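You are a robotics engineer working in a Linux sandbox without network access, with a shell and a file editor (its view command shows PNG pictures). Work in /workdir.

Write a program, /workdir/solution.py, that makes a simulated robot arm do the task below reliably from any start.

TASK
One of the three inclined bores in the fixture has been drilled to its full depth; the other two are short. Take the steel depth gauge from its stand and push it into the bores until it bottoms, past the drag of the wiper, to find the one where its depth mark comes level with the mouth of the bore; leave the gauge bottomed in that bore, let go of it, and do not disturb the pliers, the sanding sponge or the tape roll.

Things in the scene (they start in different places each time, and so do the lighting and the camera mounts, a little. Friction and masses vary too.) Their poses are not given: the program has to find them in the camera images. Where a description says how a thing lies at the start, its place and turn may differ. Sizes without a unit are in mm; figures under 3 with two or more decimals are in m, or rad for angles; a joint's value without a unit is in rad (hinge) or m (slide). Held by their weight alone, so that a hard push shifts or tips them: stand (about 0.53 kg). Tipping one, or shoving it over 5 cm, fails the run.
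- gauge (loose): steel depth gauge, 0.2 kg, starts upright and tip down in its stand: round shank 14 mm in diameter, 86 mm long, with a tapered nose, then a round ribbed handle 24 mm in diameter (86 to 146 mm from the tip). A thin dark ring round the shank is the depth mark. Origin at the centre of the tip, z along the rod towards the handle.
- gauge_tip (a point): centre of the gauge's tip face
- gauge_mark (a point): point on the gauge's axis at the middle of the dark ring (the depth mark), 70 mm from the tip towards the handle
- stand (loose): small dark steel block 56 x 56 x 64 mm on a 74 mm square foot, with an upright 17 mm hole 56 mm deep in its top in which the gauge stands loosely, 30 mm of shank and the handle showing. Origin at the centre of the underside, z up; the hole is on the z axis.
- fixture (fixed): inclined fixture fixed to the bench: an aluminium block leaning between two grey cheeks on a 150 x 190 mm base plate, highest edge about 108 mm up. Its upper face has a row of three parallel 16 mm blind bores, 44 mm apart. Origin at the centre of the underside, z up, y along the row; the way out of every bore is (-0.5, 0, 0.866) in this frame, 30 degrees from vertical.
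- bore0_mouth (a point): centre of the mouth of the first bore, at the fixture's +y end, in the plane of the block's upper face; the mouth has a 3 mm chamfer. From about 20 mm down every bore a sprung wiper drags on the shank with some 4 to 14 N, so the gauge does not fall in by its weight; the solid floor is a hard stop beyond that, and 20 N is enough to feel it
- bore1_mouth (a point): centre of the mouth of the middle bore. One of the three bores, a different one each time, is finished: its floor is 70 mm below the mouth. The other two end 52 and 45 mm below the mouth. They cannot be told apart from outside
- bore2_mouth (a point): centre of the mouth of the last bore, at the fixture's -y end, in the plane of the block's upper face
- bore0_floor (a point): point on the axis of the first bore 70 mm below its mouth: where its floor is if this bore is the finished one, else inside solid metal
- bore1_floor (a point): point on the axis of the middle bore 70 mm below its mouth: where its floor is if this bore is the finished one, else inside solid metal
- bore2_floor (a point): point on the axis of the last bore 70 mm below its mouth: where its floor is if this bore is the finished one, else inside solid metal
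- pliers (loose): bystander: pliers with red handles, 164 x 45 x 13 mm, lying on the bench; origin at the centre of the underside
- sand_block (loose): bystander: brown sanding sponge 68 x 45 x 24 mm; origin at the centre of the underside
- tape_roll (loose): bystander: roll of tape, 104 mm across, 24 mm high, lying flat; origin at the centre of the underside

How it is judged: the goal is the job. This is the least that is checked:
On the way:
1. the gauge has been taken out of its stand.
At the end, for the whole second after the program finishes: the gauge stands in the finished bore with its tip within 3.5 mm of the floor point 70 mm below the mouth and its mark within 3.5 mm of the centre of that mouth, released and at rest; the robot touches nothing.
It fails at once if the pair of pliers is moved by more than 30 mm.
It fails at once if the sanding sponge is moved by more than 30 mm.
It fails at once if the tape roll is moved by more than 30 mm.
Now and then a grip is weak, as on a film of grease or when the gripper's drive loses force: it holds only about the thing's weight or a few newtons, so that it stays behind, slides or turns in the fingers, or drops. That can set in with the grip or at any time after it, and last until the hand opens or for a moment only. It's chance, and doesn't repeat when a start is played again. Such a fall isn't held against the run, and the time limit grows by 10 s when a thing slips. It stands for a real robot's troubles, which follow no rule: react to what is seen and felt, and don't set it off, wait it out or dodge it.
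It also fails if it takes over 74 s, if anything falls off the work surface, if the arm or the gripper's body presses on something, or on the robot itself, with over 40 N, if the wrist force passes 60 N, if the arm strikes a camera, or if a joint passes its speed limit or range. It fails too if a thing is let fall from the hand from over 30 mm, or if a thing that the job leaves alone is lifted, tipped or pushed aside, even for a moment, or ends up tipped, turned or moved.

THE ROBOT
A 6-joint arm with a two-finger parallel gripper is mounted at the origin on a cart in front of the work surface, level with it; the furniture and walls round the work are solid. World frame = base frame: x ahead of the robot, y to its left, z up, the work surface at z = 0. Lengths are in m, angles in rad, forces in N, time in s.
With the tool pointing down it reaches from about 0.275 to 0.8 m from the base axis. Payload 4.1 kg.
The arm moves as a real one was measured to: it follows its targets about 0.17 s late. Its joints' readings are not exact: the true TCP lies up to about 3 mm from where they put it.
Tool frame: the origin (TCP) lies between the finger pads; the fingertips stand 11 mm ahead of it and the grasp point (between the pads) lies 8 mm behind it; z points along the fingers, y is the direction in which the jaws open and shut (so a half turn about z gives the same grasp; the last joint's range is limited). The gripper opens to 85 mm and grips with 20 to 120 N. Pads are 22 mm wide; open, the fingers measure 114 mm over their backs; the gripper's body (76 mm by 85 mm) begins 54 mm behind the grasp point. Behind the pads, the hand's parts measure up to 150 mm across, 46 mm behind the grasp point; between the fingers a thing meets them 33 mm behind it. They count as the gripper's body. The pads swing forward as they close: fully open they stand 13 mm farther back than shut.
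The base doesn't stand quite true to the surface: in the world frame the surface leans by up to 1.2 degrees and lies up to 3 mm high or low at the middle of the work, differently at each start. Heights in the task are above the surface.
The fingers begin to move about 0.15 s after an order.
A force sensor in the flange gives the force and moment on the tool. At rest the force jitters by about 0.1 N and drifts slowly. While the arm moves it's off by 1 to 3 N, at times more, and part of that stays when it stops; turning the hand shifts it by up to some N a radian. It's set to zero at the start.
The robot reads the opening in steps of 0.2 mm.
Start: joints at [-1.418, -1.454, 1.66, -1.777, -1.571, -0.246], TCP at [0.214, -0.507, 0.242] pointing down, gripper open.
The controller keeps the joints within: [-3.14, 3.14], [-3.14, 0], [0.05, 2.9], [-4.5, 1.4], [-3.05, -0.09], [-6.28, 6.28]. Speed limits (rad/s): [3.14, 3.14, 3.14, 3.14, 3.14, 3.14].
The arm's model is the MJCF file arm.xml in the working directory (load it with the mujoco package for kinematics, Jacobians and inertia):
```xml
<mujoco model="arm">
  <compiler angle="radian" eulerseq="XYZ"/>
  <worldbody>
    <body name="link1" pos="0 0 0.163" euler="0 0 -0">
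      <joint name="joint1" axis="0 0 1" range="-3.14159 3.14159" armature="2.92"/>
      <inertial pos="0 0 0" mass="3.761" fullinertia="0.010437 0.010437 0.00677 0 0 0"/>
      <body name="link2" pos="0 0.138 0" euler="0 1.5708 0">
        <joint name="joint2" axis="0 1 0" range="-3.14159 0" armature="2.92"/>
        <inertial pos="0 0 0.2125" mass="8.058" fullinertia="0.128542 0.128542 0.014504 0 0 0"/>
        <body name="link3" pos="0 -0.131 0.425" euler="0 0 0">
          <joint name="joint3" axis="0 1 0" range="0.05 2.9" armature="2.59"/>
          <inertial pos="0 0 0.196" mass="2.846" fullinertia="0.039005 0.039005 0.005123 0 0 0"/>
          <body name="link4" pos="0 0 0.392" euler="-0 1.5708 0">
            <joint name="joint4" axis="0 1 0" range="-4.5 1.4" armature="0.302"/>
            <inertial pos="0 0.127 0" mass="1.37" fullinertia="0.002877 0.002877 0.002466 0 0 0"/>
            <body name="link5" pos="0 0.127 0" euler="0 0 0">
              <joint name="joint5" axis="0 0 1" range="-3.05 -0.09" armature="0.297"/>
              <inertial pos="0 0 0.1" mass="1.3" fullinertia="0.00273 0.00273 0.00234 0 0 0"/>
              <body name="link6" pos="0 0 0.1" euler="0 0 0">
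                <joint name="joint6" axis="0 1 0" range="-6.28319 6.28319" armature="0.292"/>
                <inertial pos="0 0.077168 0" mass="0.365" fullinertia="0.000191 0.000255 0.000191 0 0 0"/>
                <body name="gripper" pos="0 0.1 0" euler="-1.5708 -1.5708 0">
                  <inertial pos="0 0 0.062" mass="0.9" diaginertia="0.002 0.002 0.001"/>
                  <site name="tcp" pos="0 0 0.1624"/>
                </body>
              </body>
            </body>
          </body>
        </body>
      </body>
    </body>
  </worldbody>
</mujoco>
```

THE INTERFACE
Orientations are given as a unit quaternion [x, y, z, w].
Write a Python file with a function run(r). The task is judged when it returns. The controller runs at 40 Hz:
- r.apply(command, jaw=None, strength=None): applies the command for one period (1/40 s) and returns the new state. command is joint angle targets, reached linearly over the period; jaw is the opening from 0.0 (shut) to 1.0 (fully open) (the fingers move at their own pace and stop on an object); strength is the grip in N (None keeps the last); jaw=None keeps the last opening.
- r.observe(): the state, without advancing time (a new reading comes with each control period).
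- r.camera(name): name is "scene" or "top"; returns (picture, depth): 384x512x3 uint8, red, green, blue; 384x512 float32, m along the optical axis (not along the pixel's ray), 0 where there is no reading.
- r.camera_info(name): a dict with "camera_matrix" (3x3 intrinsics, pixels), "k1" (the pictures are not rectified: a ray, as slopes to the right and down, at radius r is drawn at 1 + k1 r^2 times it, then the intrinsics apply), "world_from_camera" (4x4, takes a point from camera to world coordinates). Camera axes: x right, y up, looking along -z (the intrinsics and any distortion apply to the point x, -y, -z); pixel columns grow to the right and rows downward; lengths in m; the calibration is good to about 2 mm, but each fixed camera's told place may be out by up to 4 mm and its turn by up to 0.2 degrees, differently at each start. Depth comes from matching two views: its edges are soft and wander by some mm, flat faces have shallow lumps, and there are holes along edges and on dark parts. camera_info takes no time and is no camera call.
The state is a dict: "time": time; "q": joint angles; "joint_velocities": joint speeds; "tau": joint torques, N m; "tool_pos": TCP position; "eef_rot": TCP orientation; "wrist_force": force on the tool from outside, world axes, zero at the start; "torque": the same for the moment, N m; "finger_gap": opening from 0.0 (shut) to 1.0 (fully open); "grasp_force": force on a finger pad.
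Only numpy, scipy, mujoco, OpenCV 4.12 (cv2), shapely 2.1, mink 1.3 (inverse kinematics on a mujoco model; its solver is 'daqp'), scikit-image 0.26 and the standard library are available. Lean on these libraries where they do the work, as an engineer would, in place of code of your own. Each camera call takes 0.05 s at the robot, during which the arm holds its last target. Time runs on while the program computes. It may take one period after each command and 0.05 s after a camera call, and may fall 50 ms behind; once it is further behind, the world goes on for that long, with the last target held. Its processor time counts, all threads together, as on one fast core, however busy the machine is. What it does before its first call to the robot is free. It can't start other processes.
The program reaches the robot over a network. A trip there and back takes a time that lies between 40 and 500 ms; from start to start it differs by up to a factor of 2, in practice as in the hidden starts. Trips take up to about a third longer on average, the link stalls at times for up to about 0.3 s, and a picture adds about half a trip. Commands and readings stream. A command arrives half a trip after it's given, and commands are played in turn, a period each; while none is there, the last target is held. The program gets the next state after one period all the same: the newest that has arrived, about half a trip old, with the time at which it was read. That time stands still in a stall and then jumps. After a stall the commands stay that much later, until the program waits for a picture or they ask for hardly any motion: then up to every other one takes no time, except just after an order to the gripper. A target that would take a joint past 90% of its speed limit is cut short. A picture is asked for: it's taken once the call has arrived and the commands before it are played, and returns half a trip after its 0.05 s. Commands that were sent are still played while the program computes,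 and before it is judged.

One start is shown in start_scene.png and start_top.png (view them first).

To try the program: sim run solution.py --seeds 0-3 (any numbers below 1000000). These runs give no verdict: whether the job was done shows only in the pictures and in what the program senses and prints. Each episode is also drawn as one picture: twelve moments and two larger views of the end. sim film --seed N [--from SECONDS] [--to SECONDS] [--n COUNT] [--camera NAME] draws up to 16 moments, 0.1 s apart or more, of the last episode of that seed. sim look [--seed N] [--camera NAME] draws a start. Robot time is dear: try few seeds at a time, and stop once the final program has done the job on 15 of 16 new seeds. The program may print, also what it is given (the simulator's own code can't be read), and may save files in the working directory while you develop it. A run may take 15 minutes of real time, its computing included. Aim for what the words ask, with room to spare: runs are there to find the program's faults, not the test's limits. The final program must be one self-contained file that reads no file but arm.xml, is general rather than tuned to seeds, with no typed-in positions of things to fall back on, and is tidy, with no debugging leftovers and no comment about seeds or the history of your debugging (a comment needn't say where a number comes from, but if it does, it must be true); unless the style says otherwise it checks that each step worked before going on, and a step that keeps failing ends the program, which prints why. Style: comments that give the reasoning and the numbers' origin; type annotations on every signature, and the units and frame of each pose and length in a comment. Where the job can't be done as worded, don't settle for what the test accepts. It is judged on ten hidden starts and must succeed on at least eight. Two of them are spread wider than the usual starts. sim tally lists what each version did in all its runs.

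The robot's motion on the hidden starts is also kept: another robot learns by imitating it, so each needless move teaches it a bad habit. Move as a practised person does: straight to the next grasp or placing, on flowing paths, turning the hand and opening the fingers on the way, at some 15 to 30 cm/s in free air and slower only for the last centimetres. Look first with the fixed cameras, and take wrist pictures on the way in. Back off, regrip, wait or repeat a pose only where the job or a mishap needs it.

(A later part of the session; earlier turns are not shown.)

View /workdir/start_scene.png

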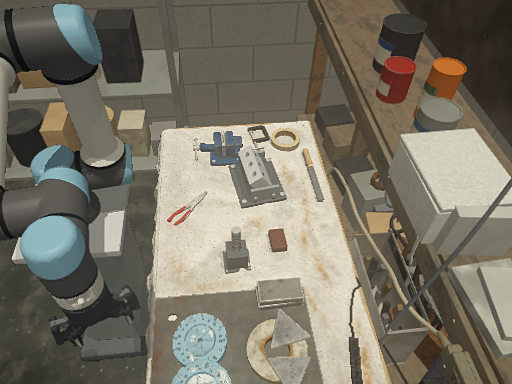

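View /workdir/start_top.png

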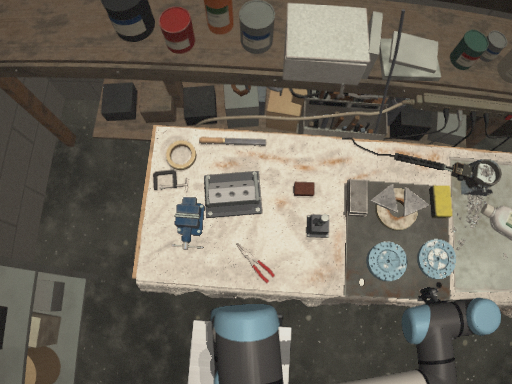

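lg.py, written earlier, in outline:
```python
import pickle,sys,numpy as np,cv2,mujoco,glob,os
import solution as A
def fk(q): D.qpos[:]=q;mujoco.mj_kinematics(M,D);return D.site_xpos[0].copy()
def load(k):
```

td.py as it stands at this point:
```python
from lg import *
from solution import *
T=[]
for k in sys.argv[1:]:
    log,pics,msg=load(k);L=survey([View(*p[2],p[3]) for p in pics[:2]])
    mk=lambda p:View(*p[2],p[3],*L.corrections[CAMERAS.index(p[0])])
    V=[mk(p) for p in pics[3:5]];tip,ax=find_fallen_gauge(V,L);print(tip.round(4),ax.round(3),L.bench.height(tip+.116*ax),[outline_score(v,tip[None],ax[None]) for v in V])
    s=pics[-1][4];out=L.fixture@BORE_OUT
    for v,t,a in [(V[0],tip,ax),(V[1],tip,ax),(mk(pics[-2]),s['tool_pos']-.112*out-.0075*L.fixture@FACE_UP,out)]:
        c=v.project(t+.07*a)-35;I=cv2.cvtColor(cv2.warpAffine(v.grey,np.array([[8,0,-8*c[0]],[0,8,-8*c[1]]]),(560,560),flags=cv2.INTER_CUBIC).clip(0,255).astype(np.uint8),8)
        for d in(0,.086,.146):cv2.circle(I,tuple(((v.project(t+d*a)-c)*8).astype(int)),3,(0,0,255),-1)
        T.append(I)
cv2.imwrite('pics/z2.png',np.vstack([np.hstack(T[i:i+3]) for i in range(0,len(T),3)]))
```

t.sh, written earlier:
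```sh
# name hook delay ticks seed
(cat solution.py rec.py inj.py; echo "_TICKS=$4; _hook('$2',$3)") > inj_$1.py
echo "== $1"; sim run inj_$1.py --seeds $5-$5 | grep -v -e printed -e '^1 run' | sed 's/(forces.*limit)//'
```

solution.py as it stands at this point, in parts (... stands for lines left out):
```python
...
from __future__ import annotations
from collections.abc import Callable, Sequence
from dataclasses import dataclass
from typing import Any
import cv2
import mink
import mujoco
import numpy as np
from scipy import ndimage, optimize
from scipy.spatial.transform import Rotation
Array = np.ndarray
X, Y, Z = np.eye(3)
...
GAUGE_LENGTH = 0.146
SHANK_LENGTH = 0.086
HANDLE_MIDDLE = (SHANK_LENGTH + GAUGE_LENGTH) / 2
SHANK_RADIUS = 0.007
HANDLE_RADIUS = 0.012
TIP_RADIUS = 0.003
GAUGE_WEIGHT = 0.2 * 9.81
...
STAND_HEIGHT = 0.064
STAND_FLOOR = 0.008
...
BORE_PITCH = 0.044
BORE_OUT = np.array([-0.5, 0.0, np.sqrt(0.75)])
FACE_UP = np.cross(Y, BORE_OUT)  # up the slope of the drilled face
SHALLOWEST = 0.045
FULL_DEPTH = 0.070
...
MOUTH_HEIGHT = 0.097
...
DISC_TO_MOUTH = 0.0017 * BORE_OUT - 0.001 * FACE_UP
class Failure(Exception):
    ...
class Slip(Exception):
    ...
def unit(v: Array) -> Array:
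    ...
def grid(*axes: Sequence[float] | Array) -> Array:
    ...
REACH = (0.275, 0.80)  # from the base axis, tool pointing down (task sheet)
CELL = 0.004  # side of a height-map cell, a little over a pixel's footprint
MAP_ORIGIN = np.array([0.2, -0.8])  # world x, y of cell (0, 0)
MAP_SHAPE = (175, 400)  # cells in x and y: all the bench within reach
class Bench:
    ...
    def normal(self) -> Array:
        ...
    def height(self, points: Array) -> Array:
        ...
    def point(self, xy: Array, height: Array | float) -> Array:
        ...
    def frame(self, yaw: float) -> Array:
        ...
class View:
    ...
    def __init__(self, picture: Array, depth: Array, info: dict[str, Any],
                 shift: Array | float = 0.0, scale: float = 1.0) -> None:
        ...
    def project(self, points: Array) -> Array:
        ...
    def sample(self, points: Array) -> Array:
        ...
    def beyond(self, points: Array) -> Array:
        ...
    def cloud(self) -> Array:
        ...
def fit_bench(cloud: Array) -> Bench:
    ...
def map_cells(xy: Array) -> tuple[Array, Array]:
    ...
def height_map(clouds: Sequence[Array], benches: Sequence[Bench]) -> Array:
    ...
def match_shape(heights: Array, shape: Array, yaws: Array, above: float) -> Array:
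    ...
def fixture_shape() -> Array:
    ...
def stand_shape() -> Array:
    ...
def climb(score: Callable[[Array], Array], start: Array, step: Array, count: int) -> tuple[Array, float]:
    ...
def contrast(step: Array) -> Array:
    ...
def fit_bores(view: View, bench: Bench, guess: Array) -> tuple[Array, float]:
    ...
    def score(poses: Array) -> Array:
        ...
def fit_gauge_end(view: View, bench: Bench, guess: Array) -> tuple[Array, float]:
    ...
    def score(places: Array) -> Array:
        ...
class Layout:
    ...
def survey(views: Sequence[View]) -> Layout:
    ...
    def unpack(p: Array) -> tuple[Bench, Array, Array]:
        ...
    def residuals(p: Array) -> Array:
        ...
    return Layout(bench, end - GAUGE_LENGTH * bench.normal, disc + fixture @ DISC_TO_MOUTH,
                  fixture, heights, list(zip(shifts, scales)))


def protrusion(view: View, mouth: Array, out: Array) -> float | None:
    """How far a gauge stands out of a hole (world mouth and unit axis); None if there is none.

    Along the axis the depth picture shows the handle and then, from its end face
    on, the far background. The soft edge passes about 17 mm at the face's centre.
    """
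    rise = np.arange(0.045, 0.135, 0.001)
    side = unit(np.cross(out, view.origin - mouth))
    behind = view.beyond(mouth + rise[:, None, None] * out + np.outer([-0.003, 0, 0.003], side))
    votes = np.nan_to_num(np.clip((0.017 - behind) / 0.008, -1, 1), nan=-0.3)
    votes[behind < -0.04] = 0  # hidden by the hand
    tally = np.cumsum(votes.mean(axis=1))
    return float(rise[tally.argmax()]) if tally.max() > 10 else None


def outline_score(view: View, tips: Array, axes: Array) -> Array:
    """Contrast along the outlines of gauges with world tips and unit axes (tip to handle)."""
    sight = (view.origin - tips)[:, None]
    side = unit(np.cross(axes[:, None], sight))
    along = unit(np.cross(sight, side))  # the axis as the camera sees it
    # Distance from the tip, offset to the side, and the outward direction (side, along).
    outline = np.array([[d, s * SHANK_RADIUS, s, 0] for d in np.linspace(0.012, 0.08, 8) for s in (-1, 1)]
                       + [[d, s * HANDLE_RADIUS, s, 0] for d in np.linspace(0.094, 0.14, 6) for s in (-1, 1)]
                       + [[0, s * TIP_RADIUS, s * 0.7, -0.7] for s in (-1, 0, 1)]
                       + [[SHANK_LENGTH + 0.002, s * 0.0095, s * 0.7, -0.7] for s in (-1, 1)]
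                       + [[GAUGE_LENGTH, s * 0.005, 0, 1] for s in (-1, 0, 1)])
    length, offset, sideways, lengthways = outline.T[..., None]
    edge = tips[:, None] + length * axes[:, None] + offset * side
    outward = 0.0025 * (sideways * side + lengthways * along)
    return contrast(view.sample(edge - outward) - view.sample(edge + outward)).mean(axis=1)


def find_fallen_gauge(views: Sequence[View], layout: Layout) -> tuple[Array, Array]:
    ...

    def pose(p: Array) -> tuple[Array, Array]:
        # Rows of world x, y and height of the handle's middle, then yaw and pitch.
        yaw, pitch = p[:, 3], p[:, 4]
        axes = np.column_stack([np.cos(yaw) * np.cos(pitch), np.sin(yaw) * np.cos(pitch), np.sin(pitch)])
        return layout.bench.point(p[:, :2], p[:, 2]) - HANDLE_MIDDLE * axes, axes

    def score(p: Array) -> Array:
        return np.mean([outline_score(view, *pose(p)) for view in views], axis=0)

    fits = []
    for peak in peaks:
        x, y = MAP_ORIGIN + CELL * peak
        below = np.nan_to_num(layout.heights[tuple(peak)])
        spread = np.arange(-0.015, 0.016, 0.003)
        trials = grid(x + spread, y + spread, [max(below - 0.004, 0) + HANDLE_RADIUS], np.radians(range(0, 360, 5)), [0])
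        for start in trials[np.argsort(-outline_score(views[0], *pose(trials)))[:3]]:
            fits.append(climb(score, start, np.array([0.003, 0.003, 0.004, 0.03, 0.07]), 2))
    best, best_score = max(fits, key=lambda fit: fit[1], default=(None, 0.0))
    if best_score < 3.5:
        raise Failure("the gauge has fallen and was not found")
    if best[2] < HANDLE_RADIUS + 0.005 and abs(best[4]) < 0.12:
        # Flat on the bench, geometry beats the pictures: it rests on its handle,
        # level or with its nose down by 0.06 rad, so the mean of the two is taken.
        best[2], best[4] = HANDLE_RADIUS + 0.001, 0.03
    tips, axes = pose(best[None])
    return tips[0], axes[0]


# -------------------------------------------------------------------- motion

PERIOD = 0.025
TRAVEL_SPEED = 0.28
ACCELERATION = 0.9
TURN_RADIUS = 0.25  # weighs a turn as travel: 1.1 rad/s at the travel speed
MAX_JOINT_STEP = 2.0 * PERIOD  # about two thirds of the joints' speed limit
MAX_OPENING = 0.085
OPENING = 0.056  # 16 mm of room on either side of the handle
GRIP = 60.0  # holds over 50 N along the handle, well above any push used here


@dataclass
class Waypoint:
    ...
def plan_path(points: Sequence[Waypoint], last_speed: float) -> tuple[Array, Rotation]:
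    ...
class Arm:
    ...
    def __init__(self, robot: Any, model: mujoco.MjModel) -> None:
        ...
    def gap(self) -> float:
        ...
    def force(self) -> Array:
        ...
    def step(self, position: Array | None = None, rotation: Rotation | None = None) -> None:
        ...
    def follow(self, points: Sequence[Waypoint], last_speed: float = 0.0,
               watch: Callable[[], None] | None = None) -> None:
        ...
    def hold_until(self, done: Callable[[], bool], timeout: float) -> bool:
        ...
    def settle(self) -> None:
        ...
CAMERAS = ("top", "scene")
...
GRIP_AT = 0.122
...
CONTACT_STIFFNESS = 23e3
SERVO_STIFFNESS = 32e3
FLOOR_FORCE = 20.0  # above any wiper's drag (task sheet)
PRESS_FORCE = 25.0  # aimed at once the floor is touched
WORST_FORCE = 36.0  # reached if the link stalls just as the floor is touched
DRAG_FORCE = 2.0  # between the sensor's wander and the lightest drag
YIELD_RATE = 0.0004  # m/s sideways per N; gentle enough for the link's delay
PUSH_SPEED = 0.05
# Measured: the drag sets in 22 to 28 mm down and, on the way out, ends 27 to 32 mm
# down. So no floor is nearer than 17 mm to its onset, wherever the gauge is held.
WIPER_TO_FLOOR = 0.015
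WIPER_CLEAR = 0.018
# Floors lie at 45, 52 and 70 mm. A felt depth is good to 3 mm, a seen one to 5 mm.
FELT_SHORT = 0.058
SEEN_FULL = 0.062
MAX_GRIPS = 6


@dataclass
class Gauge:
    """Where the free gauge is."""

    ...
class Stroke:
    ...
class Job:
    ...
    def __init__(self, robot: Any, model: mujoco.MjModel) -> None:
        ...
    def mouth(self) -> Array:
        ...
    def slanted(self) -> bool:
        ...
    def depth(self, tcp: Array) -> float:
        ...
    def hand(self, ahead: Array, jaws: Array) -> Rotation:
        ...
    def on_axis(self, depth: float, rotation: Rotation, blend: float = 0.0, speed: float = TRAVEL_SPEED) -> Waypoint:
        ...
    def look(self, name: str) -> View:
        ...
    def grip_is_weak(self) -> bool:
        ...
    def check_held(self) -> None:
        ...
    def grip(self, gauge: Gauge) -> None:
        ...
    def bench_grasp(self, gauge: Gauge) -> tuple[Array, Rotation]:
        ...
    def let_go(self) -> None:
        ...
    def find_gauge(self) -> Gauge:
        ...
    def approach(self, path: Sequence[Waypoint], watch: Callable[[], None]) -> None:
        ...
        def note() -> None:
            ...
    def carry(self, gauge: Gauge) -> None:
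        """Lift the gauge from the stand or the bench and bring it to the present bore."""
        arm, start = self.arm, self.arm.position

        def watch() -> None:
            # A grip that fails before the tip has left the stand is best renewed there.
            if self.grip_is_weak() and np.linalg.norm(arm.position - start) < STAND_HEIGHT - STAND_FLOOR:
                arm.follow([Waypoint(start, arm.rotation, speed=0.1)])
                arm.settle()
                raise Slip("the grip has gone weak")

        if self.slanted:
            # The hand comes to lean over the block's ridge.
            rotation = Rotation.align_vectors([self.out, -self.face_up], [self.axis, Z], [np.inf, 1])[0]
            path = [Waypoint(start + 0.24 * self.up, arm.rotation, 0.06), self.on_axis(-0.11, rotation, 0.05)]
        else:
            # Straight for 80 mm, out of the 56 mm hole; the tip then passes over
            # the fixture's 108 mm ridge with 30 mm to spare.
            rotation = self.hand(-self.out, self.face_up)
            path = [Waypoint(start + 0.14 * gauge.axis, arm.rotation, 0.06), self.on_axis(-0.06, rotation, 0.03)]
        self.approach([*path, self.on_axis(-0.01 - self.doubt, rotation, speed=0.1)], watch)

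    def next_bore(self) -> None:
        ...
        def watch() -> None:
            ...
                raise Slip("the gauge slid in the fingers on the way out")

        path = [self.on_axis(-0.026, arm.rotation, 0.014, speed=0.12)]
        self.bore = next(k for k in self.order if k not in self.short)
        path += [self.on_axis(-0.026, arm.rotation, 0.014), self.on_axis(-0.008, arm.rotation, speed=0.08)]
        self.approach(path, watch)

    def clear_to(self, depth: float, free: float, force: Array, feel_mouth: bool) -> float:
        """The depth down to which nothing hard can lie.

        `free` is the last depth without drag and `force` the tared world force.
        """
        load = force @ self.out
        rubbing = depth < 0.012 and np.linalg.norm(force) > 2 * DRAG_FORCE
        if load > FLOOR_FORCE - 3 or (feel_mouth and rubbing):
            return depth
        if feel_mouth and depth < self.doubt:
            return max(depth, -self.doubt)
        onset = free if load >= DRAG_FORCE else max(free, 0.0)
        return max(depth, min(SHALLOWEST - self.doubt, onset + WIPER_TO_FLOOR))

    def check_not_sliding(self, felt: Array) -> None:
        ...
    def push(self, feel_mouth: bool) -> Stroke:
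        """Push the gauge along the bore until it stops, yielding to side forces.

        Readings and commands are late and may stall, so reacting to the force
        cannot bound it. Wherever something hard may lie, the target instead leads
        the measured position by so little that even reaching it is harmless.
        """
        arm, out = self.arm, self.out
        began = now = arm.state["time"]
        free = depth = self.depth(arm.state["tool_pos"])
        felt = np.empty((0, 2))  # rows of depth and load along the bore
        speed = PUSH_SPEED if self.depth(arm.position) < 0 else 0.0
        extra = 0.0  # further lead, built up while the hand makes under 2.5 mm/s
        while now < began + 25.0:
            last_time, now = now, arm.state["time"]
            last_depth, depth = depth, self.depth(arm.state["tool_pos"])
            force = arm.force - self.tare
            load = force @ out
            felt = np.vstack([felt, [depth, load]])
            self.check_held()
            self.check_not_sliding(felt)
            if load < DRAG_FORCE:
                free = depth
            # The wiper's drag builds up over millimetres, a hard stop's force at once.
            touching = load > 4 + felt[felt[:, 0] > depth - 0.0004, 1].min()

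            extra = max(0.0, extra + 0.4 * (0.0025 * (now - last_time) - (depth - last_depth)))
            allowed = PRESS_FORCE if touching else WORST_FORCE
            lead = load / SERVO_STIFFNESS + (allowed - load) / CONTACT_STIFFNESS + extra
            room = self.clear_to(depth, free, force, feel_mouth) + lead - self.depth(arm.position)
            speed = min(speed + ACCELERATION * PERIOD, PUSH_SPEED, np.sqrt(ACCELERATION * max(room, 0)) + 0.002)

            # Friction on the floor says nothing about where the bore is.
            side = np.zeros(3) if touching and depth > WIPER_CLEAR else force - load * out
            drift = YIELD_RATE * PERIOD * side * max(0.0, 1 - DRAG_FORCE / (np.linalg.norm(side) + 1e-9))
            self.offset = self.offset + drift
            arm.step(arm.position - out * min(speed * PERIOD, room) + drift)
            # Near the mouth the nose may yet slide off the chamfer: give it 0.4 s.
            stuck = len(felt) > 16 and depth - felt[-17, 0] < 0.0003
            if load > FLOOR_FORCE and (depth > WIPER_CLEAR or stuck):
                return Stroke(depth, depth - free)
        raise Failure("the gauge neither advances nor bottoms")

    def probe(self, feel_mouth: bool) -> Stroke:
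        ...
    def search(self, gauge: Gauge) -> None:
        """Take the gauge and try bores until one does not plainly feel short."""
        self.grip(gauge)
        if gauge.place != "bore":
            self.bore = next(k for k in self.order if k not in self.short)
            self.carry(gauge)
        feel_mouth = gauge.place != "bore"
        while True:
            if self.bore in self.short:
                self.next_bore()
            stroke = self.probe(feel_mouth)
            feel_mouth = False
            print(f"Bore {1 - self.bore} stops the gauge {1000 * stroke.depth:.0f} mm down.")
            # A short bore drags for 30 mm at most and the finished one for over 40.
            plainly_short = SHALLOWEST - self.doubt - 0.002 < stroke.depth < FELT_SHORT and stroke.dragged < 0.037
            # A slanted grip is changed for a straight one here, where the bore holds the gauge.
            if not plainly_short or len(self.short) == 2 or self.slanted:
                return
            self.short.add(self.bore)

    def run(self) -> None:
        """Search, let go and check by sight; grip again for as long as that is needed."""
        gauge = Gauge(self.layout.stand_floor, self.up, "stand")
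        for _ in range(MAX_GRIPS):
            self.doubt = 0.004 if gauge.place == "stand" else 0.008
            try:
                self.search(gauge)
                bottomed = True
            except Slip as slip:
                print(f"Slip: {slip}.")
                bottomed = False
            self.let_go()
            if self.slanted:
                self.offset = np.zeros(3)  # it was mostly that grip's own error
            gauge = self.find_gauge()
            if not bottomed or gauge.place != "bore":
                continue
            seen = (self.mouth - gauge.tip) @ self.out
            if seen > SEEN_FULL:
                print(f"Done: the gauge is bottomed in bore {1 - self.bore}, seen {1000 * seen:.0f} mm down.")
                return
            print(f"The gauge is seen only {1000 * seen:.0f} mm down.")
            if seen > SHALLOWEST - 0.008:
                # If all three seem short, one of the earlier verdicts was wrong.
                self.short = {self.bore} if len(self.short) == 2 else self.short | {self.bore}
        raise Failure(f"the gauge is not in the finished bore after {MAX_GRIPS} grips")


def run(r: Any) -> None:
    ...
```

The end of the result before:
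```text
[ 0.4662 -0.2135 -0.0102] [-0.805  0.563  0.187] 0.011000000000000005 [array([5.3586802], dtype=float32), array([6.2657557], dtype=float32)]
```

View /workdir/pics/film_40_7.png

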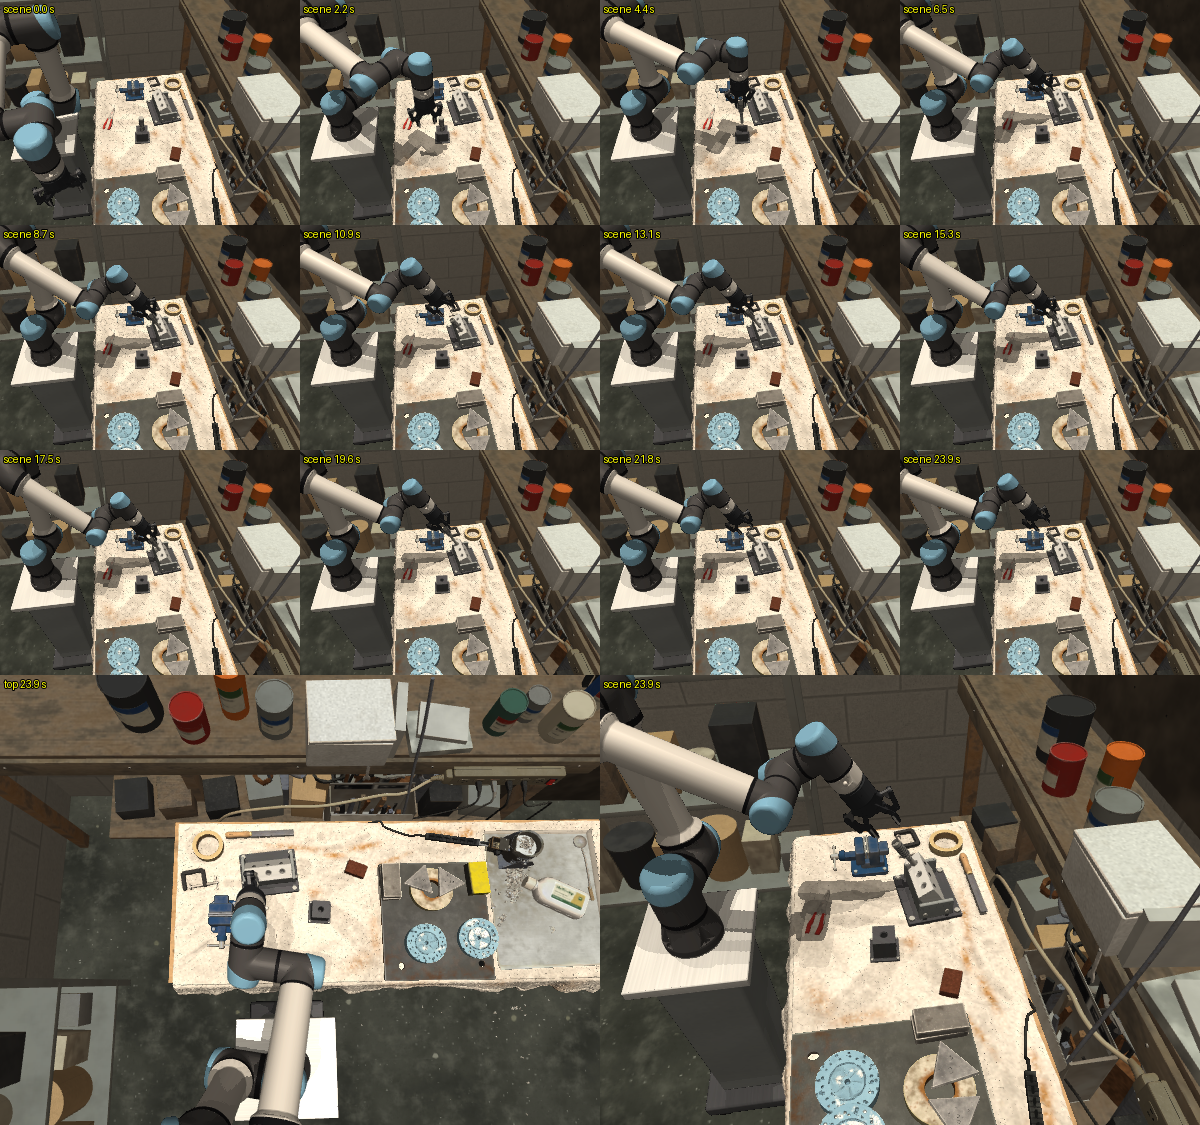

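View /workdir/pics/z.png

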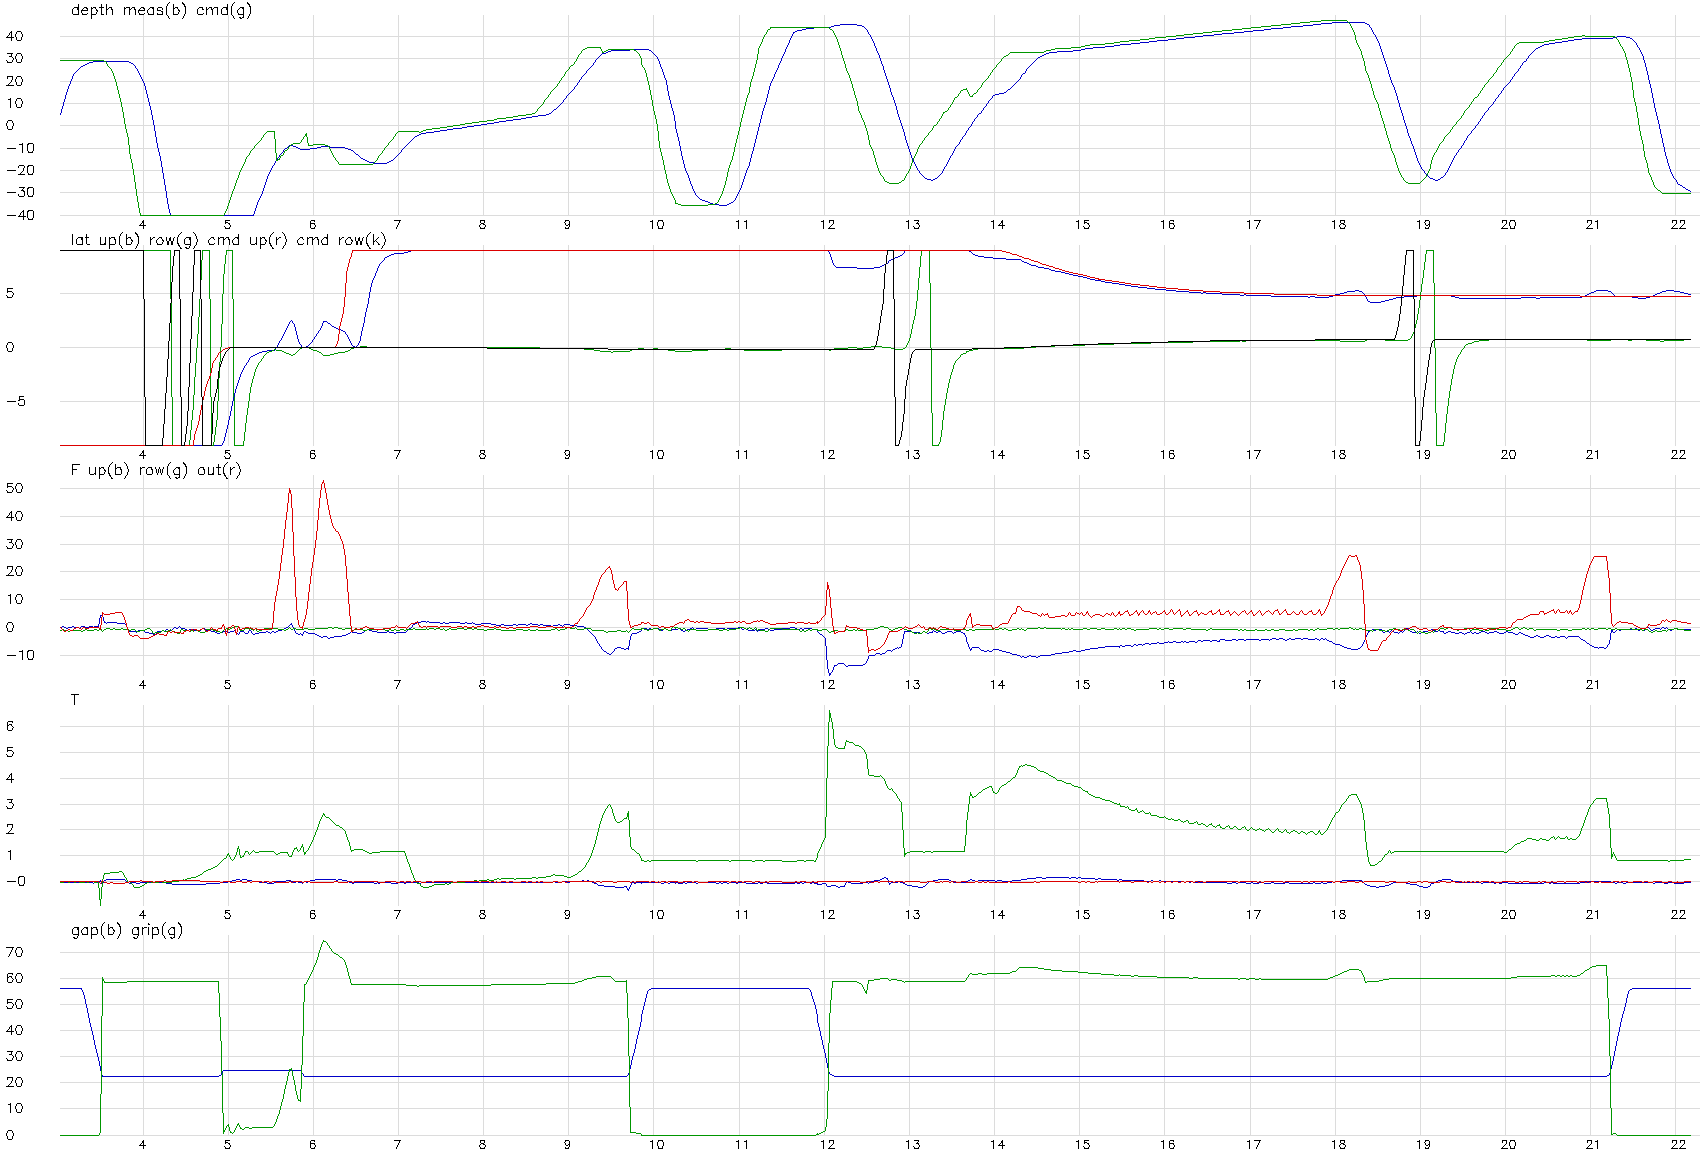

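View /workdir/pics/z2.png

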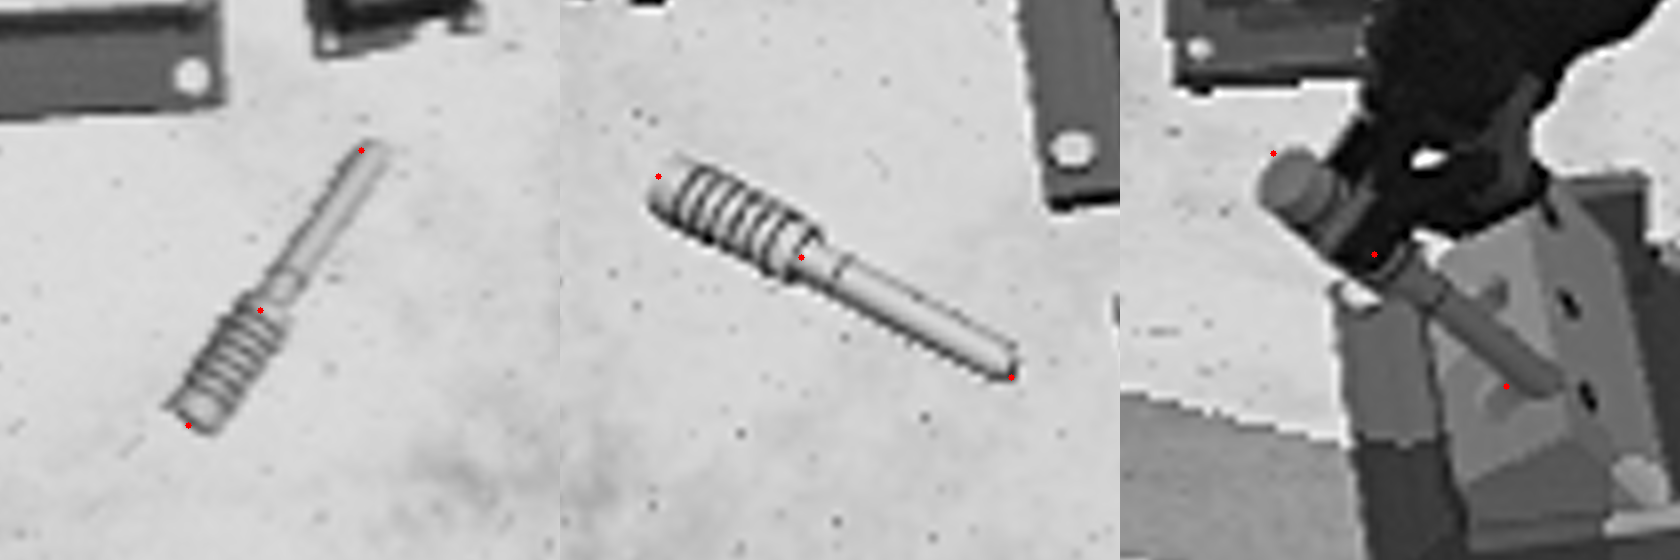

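```bash
cd /workdir; cat > tq.py <<'E'
from lg import *
from solution import *
log,pics,msg=load('drop7');L=survey([View(*p[2],p[3]) for p in pics[:2]]);out=L.fixture@BORE_OUT;T=[]
for p,b in((pics[2],-1),(pics[3],1),(pics[4],1)):
    v=View(*p[2],p[3],*L.corrections[1]);m=L.mouth+b*.044*L.fixture[:,1]
    h=np.arange(.045,.135,.004);side=unit(np.cross(out,v.origin-m))
    print(protrusion(v,m,out),'\n',(v.beyond(m+h[:,None,None]*out+np.outer([-.003,0,.003],side))*1e3).round().T)
    c=v.project(m+.07*out)-35;M=np.array([[8,0,-8*c[0]],[0,8,-8*c[1]]])
    z=v.depth-(m+.07*out-v.origin)@v.axes[:,2];zc=cv2.applyColorMap((np.clip((z+.08)/.25,0,1)*255).astype(np.uint8),cv2.COLORMAP_TURBO);zc[v.depth==0]=0
    R=[cv2.warpAffine(I,M,(560,560),flags=0) for I in(np.ascontiguousarray(p[2][0][...,::-1]),zc)]
    for I in R:
        for d in(0,.076,.094,.101):cv2.circle(I,tuple(((v.project(m+d*out)-c)*8).astype(int)),3,(255,0,255),-1)
    T.append(np.vstack(R))
cv2.imwrite('pics/z2.png',np.hstack(T))
E
python tq.py
```

View /workdir/pics/z2.png

```text
0.10200000000000005 
 [[ -9.  -8.  -7.  -8. -11.  -8.  -9.  -7. -10.  -6. -11. -11.  -8.   0.   2.  24.  nan  nan  nan 291. 306. 313. 315.]
 [ -8.  -8. -10.  -8. -12.  -8.  -5.  -5.  -9.  -3. -12. -11.  -8.   2.   9.  nan  nan  nan  nan 301. 310. 311. 324.]
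 [ -4.   4.  -4.  -8.   6.   0.   3.   2.   1.   7.   3.  -2.   3.  13.  23.  26.  nan  nan 298. 305. 312. 311. 328.]]
0.07600000000000003 
 [[-14.  -7. -13.  -6. -11.  -6.  -3.  -8.  -2.  10.  -0.  -3.  21.  nan  nan  nan  nan  nan 286. 319. 324. 335. 336.]
 [ -7.   2.  -3.   4.  nan  -0.  12.  40.  36.  39.  34.  37.  nan  nan  nan  nan  nan  nan  nan 311. 325. 331. 343.]
 [ nan  nan  nan  nan  nan  nan  nan  nan  nan  77. 131.  nan  nan  nan  nan  nan  nan  nan 304. 312. 327. 347. 350.]]
0.09500000000000004 
 [[-10.  -5. -12.  -9.  -6.  -8.  -5.  -7.  -8.  -1. -14.  -2.   9.  nan  nan  nan  nan  nan 281. 307. 319. 332. 333.]
 [ -7.   3.  -6.  -5.  12.  -5.  -8.  nan  nan  nan  nan  nan  nan  nan  nan  nan  nan 264. 267. 303. 325. 333. 337.]
 [ nan  nan  nan  nan  12.  nan  nan  nan  nan  nan  nan  nan  nan  nan  nan  nan 267. 267. 291. 306. 323. 330. 333.]]
```

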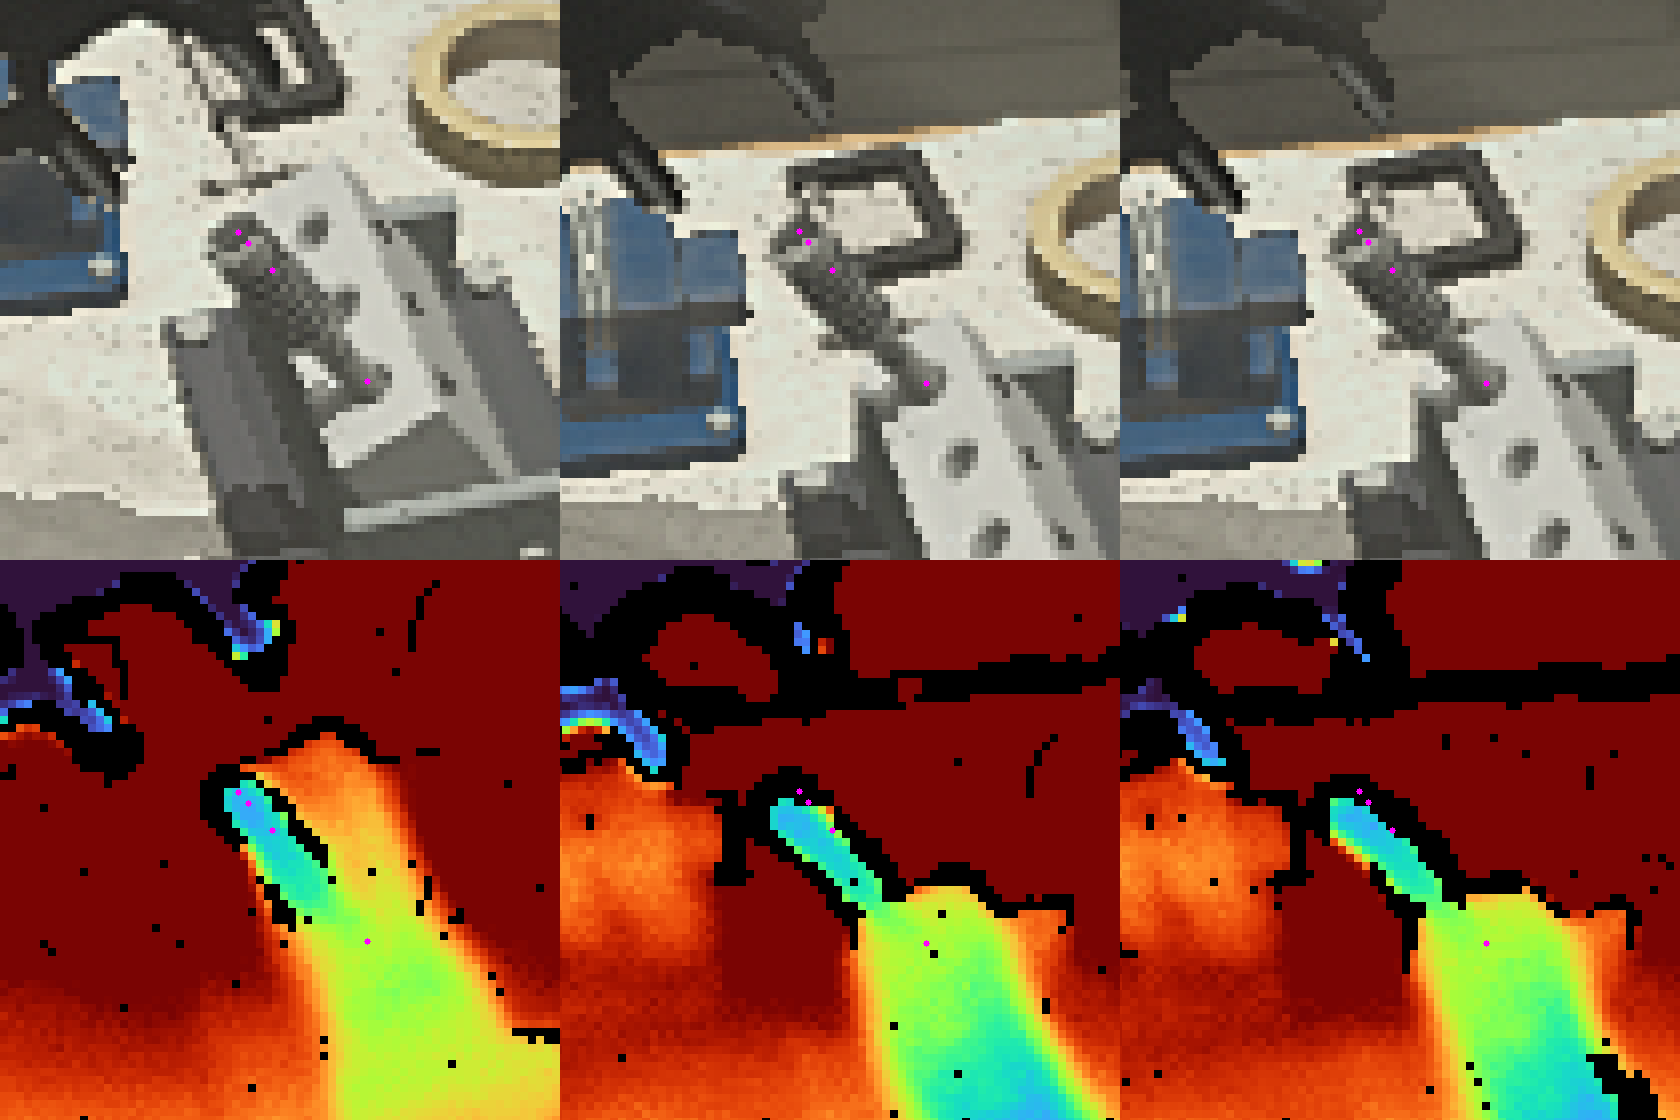

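```bash
cd /workdir; cat > tq.py <<'E'
from lg import *
from solution import *
C=[]
def add(k,items,d='data'):
    f=open(f'{d}/log_{k}.pkl','rb');R=[]
    while 1:
        try:R.append(pickle.load(f))
        except Exception:break
    pics=[r[1:] for r in R if r[0]=='p'];msg=[r[1:] for r in R if r[0]=='m']
    L=survey([View(*p[2],p[3]) for p in pics[:2]])
    for i,b,t in items:
        if b is None:b=msg[-1][1][1]-1
        assert pics[i][0]=='scene'
        C.append((k,t,View(*pics[i][2],pics[i][3],*L.corrections[1]),L.mouth+b*.044*L.fixture[:,1],L.fixture@BORE_OUT,L.fixture[:,1]*.044,b))
for f in sorted(glob.glob('keep/*')):add(f[9:-4],[(-2,None,70)],'keep')
for k,b in(('221700',0),('274066',1),('221828',0),('281410',1),('238406',0),('262889',0),('249361',1)):add(k,[(-2,b,70),(-3,b,70)])
add('exp0',[(-2,1,52)]);add('238406',[(2,-1,52)]);add('262889',[(2,-1,52)]);add('249361',[(2,-1,45)]);add('drop7',[(3,1,45),(4,1,45)])
def pr(view,mouth,out,th,w):
    rise = np.arange(0.045, 0.135, 0.001)
    side = unit(np.cross(out, view.origin - mouth))
    behind = view.beyond(mouth + rise[:, None, None] * out + np.outer(np.linspace(-w,w,9), side))
    near=np.fmin.reduce(np.where(behind>-.03,behind,np.nan),axis=1)
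    votes = np.nan_to_num(np.clip((th - near) / 0.008, -1, 1), nan=-0.3)
    tally = np.cumsum(votes)
    return 146-rise[tally.argmax()]*1e3,tally.max()
for th,w in((.008,.012),(.012,.012),(.017,.012),(.012,.009)):
    r=np.array([pr(v,m,o,th,w) for k,t,v,m,o,_,_ in C]);e=r[:,0]-[c[1] for c in C];print(th,w,e.round().astype(int),e.mean().round(1),e.std().round(1),r[:,1].min().round(),
      'empty',max(pr(v,m+(j-b)*row,o,th,w)[1] for k,t,v,m,o,row,b in C for j in(-1,0,1) if j!=b).round())
E
python tq.py
```

```text
0.008 0.012 [ 7  2 -1  3  3  3  3 -1  3 -1  1  4  6  1  1  0  0 -1  3  3  3  1  1  3  3  2  2  2  1  0  3] 1.9 1.9 25.0 empty 4.0
0.012 0.012 [ 5 -2 -2  1  1  1  1 -4  2 -3 -1  4  4 -1  1 -1 -1 -1 -2  3  3  0  1  1  1  1  1 -1  1  0  3] 0.5 2.1 26.0 empty 11.0
0.017 0.012 [ 3 -3 -5 -1 -2  0  0 -5 -3 -5 -3  2  4 -3 -1 -3 -4 -3 -3  1 -1 -2 -2  1  1  1 -1 -2 -3 -1  0] -1.4 2.3 28.0 empty 14.0
0.012 0.009 [ 4 -1 -2  0  2  1  1 -5  1 -1  0  2  4 -1  0 -1 -1  0 -2  3  3  0  1  1  1  1  1 -1  1  0  2] 0.5 1.8 26.0 empty 3.0
```

```bash
cd /workdir; python - <<'E'
s=open('solution.py').read()
def rep(a,b):
    global s
    assert s.count(a)==1,a
    s=s.replace(a,b)
a=s.index("    Along the axis the depth picture");b=s.index("def outline_score")
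s=s[:a]+'''    Along the axis the depth picture shows the handle and then, from its end face
    on, the background. At that face's centre the soft edge reads 12 mm too far (measured).
    """
    rise = np.arange(0.045, 0.135, 0.001)
    # The gauge may lean in its hole, so the nearest reading across a band is taken.
    band = np.outer(np.linspace(-0.009, 0.009, 9), unit(np.cross(out, view.origin - mouth)))
    behind = view.beyond(mouth + rise[:, None, None] * out + band)
    behind[behind < -0.03] = np.nan  # hidden by something else
    votes = np.clip((0.012 - np.fmin.reduce(behind, axis=1)) / 0.008, -1, 1)
    tally = np.cumsum(np.nan_to_num(votes, nan=-0.3))
    return float(rise[tally.argmax()]) if tally.max() > 15 else None


'''+s[b:]
a=s.index("    def score(p: Array) -> Array:\n        return np.mean([outline");b=s.index("# -------------------------------------------------------------------- motion")
s=s[:a]+'''    def score(p: Array) -> Array:
        tips, axes = pose(p)
        above = (layout.bench.height(tips) > SHANK_RADIUS - 0.002) & (p[:, 2] > HANDLE_RADIUS)
        return np.mean([outline_score(view, tips, axes) for view in views], axis=0) * above

    def flat(p: Array) -> Array:
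        # Rows of x, y, yaw for a gauge on the bench itself. It rests on its handle,
        # level or with its nose down by 0.06 rad; the mean of the two is taken.
        return np.insert(p, [2, 3], [HANDLE_RADIUS + 0.001, 0.03], axis=-1)

    fits = []
    for peak in peaks:
        x, y = MAP_ORIGIN + CELL * peak
        spread = np.arange(-0.015, 0.016, 0.003)
        trials = grid(x + spread, y + spread, np.radians(range(0, 360, 5)))
        start = trials[outline_score(views[0], *pose(flat(trials))).argmax()]
        # Shadows blur height and pitch, so lying flat is favoured over lying on something.
        on_bench, flat_score = climb(lambda p: score(flat(p)), start, np.array([0.002, 0.002, 0.03]), 2)
        fits.append((flat(on_bench), 1.3 * flat_score))
        raised = flat(start)
        raised[2] = max(heights[tuple(peak)] - HANDLE_RADIUS, raised[2])
        fits.append(climb(score, raised, np.array([0.003, 0.003, 0.004, 0.04, 0.1]), 2))
    best, best_score = max(fits, key=lambda fit: fit[1], default=(None, 0.0))
    if best_score < 4.0:
        raise Failure("the gauge has fallen and was not found")
    tips, axes = pose(best[None])
    return tips[0], axes[0]


'''+s[b:]
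rep('''# Floors lie at 45, 52 and 70 mm. A felt depth is good to 3 mm, a seen one to 5 mm.
FELT_SHORT = 0.058
SEEN_FULL = 0.062
''','''# Midway between the 52 and 70 mm floors; a felt depth is good to 3 mm, a seen one to 5 mm.
DIVIDE = 0.061
''')
rep("< stroke.depth < FELT_SHORT and","< stroke.depth < DIVIDE and")
rep('''            if not plainly_short or len(self.short) == 2 or self.slanted:
                return
            self.short.add(self.bore)
''','''            if not plainly_short or self.slanted:
                return
            self.short.add(self.bore)
            if len(self.short) == len(self.order):
                # One of the three verdicts is wrong: start afresh with a new grip.
                self.short.clear()
                return
''')
rep("seen > SEEN_FULL","seen > DIVIDE")
rep('''            if seen > SHALLOWEST - 0.008:
                # If all three seem short, one of the earlier verdicts was wrong.
                self.short = {self.bore} if len(self.short) == 2 else self.short | {self.bore}
''','')
rep('''            if self.slanted:
                self.offset = np.zeros(3)  # it was mostly that grip's own error''','''            if self.slanted or np.linalg.norm(self.offset) > 0.005:
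                self.offset = np.zeros(3)  # mostly that grip's own error, not the cameras\'''')
rep('''    def clear_to(self, depth: float, free: float, force: Array, feel_mouth: bool) -> float:
        """The depth down to which nothing hard can lie.

        `free` is the last depth without drag and `force` the tared world force.
        """
        load = force @ self.out
        rubbing = depth < 0.012 and np.linalg.norm(force) > 2 * DRAG_FORCE
        if load > FLOOR_FORCE - 3 or (feel_mouth and rubbing):
            return depth
''','''    def clear_to(self, felt: Array, free: float, force: Array, feel_mouth: bool) -> float:
        """The depth down to which nothing hard can lie.

        `felt` has rows of (depth, load) so far, `free` is the last depth without
        drag and `force` the tared world force.
        """
        depth, load = felt[-1]
        rubbing = depth < 0.012 and np.linalg.norm(force) > 2 * DRAG_FORCE
        resisted = np.any(felt[felt[:, 0] > depth - 0.002, 1] > FLOOR_FORCE - 3)
        if resisted or (feel_mouth and rubbing):
            return depth
''')
rep("self.clear_to(depth, free, force, feel_mouth)","self.clear_to(felt, free, force, feel_mouth)")
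rep('''            # Near the mouth the nose may yet slide off the chamfer: give it 0.4 s.
            stuck = len(felt) > 16 and depth - felt[-17, 0] < 0.0003
            if load > FLOOR_FORCE and (depth > WIPER_CLEAR or stuck):''','''            # On the chamfer, or when it binds, yielding sideways may yet free it: give it 0.4 s.
            stuck = len(felt) > 16 and abs(depth - felt[-17, 0]) < 0.0003
            if load > FLOOR_FORCE and (on_floor or stuck):''')
rep('''            side = np.zeros(3) if touching and depth > WIPER_CLEAR else force - load * out''','''            on_floor = touching and depth > WIPER_CLEAR
            side = np.zeros(3) if on_floor else force - load * out''')
open('solution.py','w').write(s)
E
python td.py drop5 drop9 drop10; bash t.sh drop carry 30 40 5;  bash t.sh drop carry 36 40 12; bash t.sh drop carry 42 40 7
```

```text
[ 0.4675 -0.2157  0.01  ] [-0.816  0.578  0.03 ] 0.013 [array([5.434259], dtype=float32), array([5.9948626], dtype=float32)]
[ 0.5692 -0.134   0.0113] [-0.705  0.708  0.03 ] 0.013000000000000003 [array([4.971538], dtype=float32), array([5.181318], dtype=float32)]
[ 0.529  -0.0335  0.0119] [-0.65 -0.76  0.03] 0.013000000000000001 [array([5.08735], dtype=float32), array([4.6609397], dtype=float32)]
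== drop
seed 5: ran (38.31 s, 0.62 s of it while the program computed)
  peaks : {'wrist_N': 36.86, 'joint_speed': 0.47}
    log 234871
    5.7 Slip: the gauge is not between the fingers.
    23.1 offset [0.7 2.3] dragged 22
    23.1 Bore 2 stops the gauge 47 mm down.
    24.4 The gauge is seen only 43 mm down.
    27.7 offset [-0.1  0. ] dragged 0
    27.7 Bore 2 stops the gauge 43 mm down.
    35.5 offset [-0.1  0. ] dragged 29
    35.5 Bore 1 stops the gauge 68 mm down.
    36.7 Done: the gauge is bottomed in bore 1, seen 71 mm down.
seed 5 drawn, picture: /workdir/pics/film_41_5.png
== drop
seed 12: ran (40.92 s, 0.7 s of it while the program computed)
  peaks : {'wrist_N': 32.14, 'joint_speed': 0.4}
    log 221700
    6.0 Slip: the gauge is not between the fingers.
    25.2 offset [-0.2 -2. ] dragged 19
    25.2 Bore 2 stops the gauge 46 mm down.
    26.4 The gauge is seen only 45 mm down.
    29.8 offset [-0. -0.] dragged 0
    29.8 Bore 2 stops the gauge 45 mm down.
    38.0 offset [-0. -0.] dragged 7
    38.0 Bore 1 stops the gauge 69 mm down.
    39.3 Done: the gauge is bottomed in bore 1, seen 72 mm down.
seed 12 drawn, picture: /workdir/pics/film_42_12.png
== drop
seed 7: ran (18.79 s, 0.15 s of it while the program computed)
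  peaks : {'wrist_N': 43.37, 'joint_speed': 0.35}
    log 247856
    6.2 The tip landed beside the mouth; trying next to it.
    16.0 offset [ 4.5 -0.8] dragged 42
    16.0 Bore 2 stops the gauge 60 mm down.
    17.2 Done: the gauge is bottomed in bore 2, seen 71 mm down.
seed 7 drawn, picture: /workdir/pics/film_43_7.png
```

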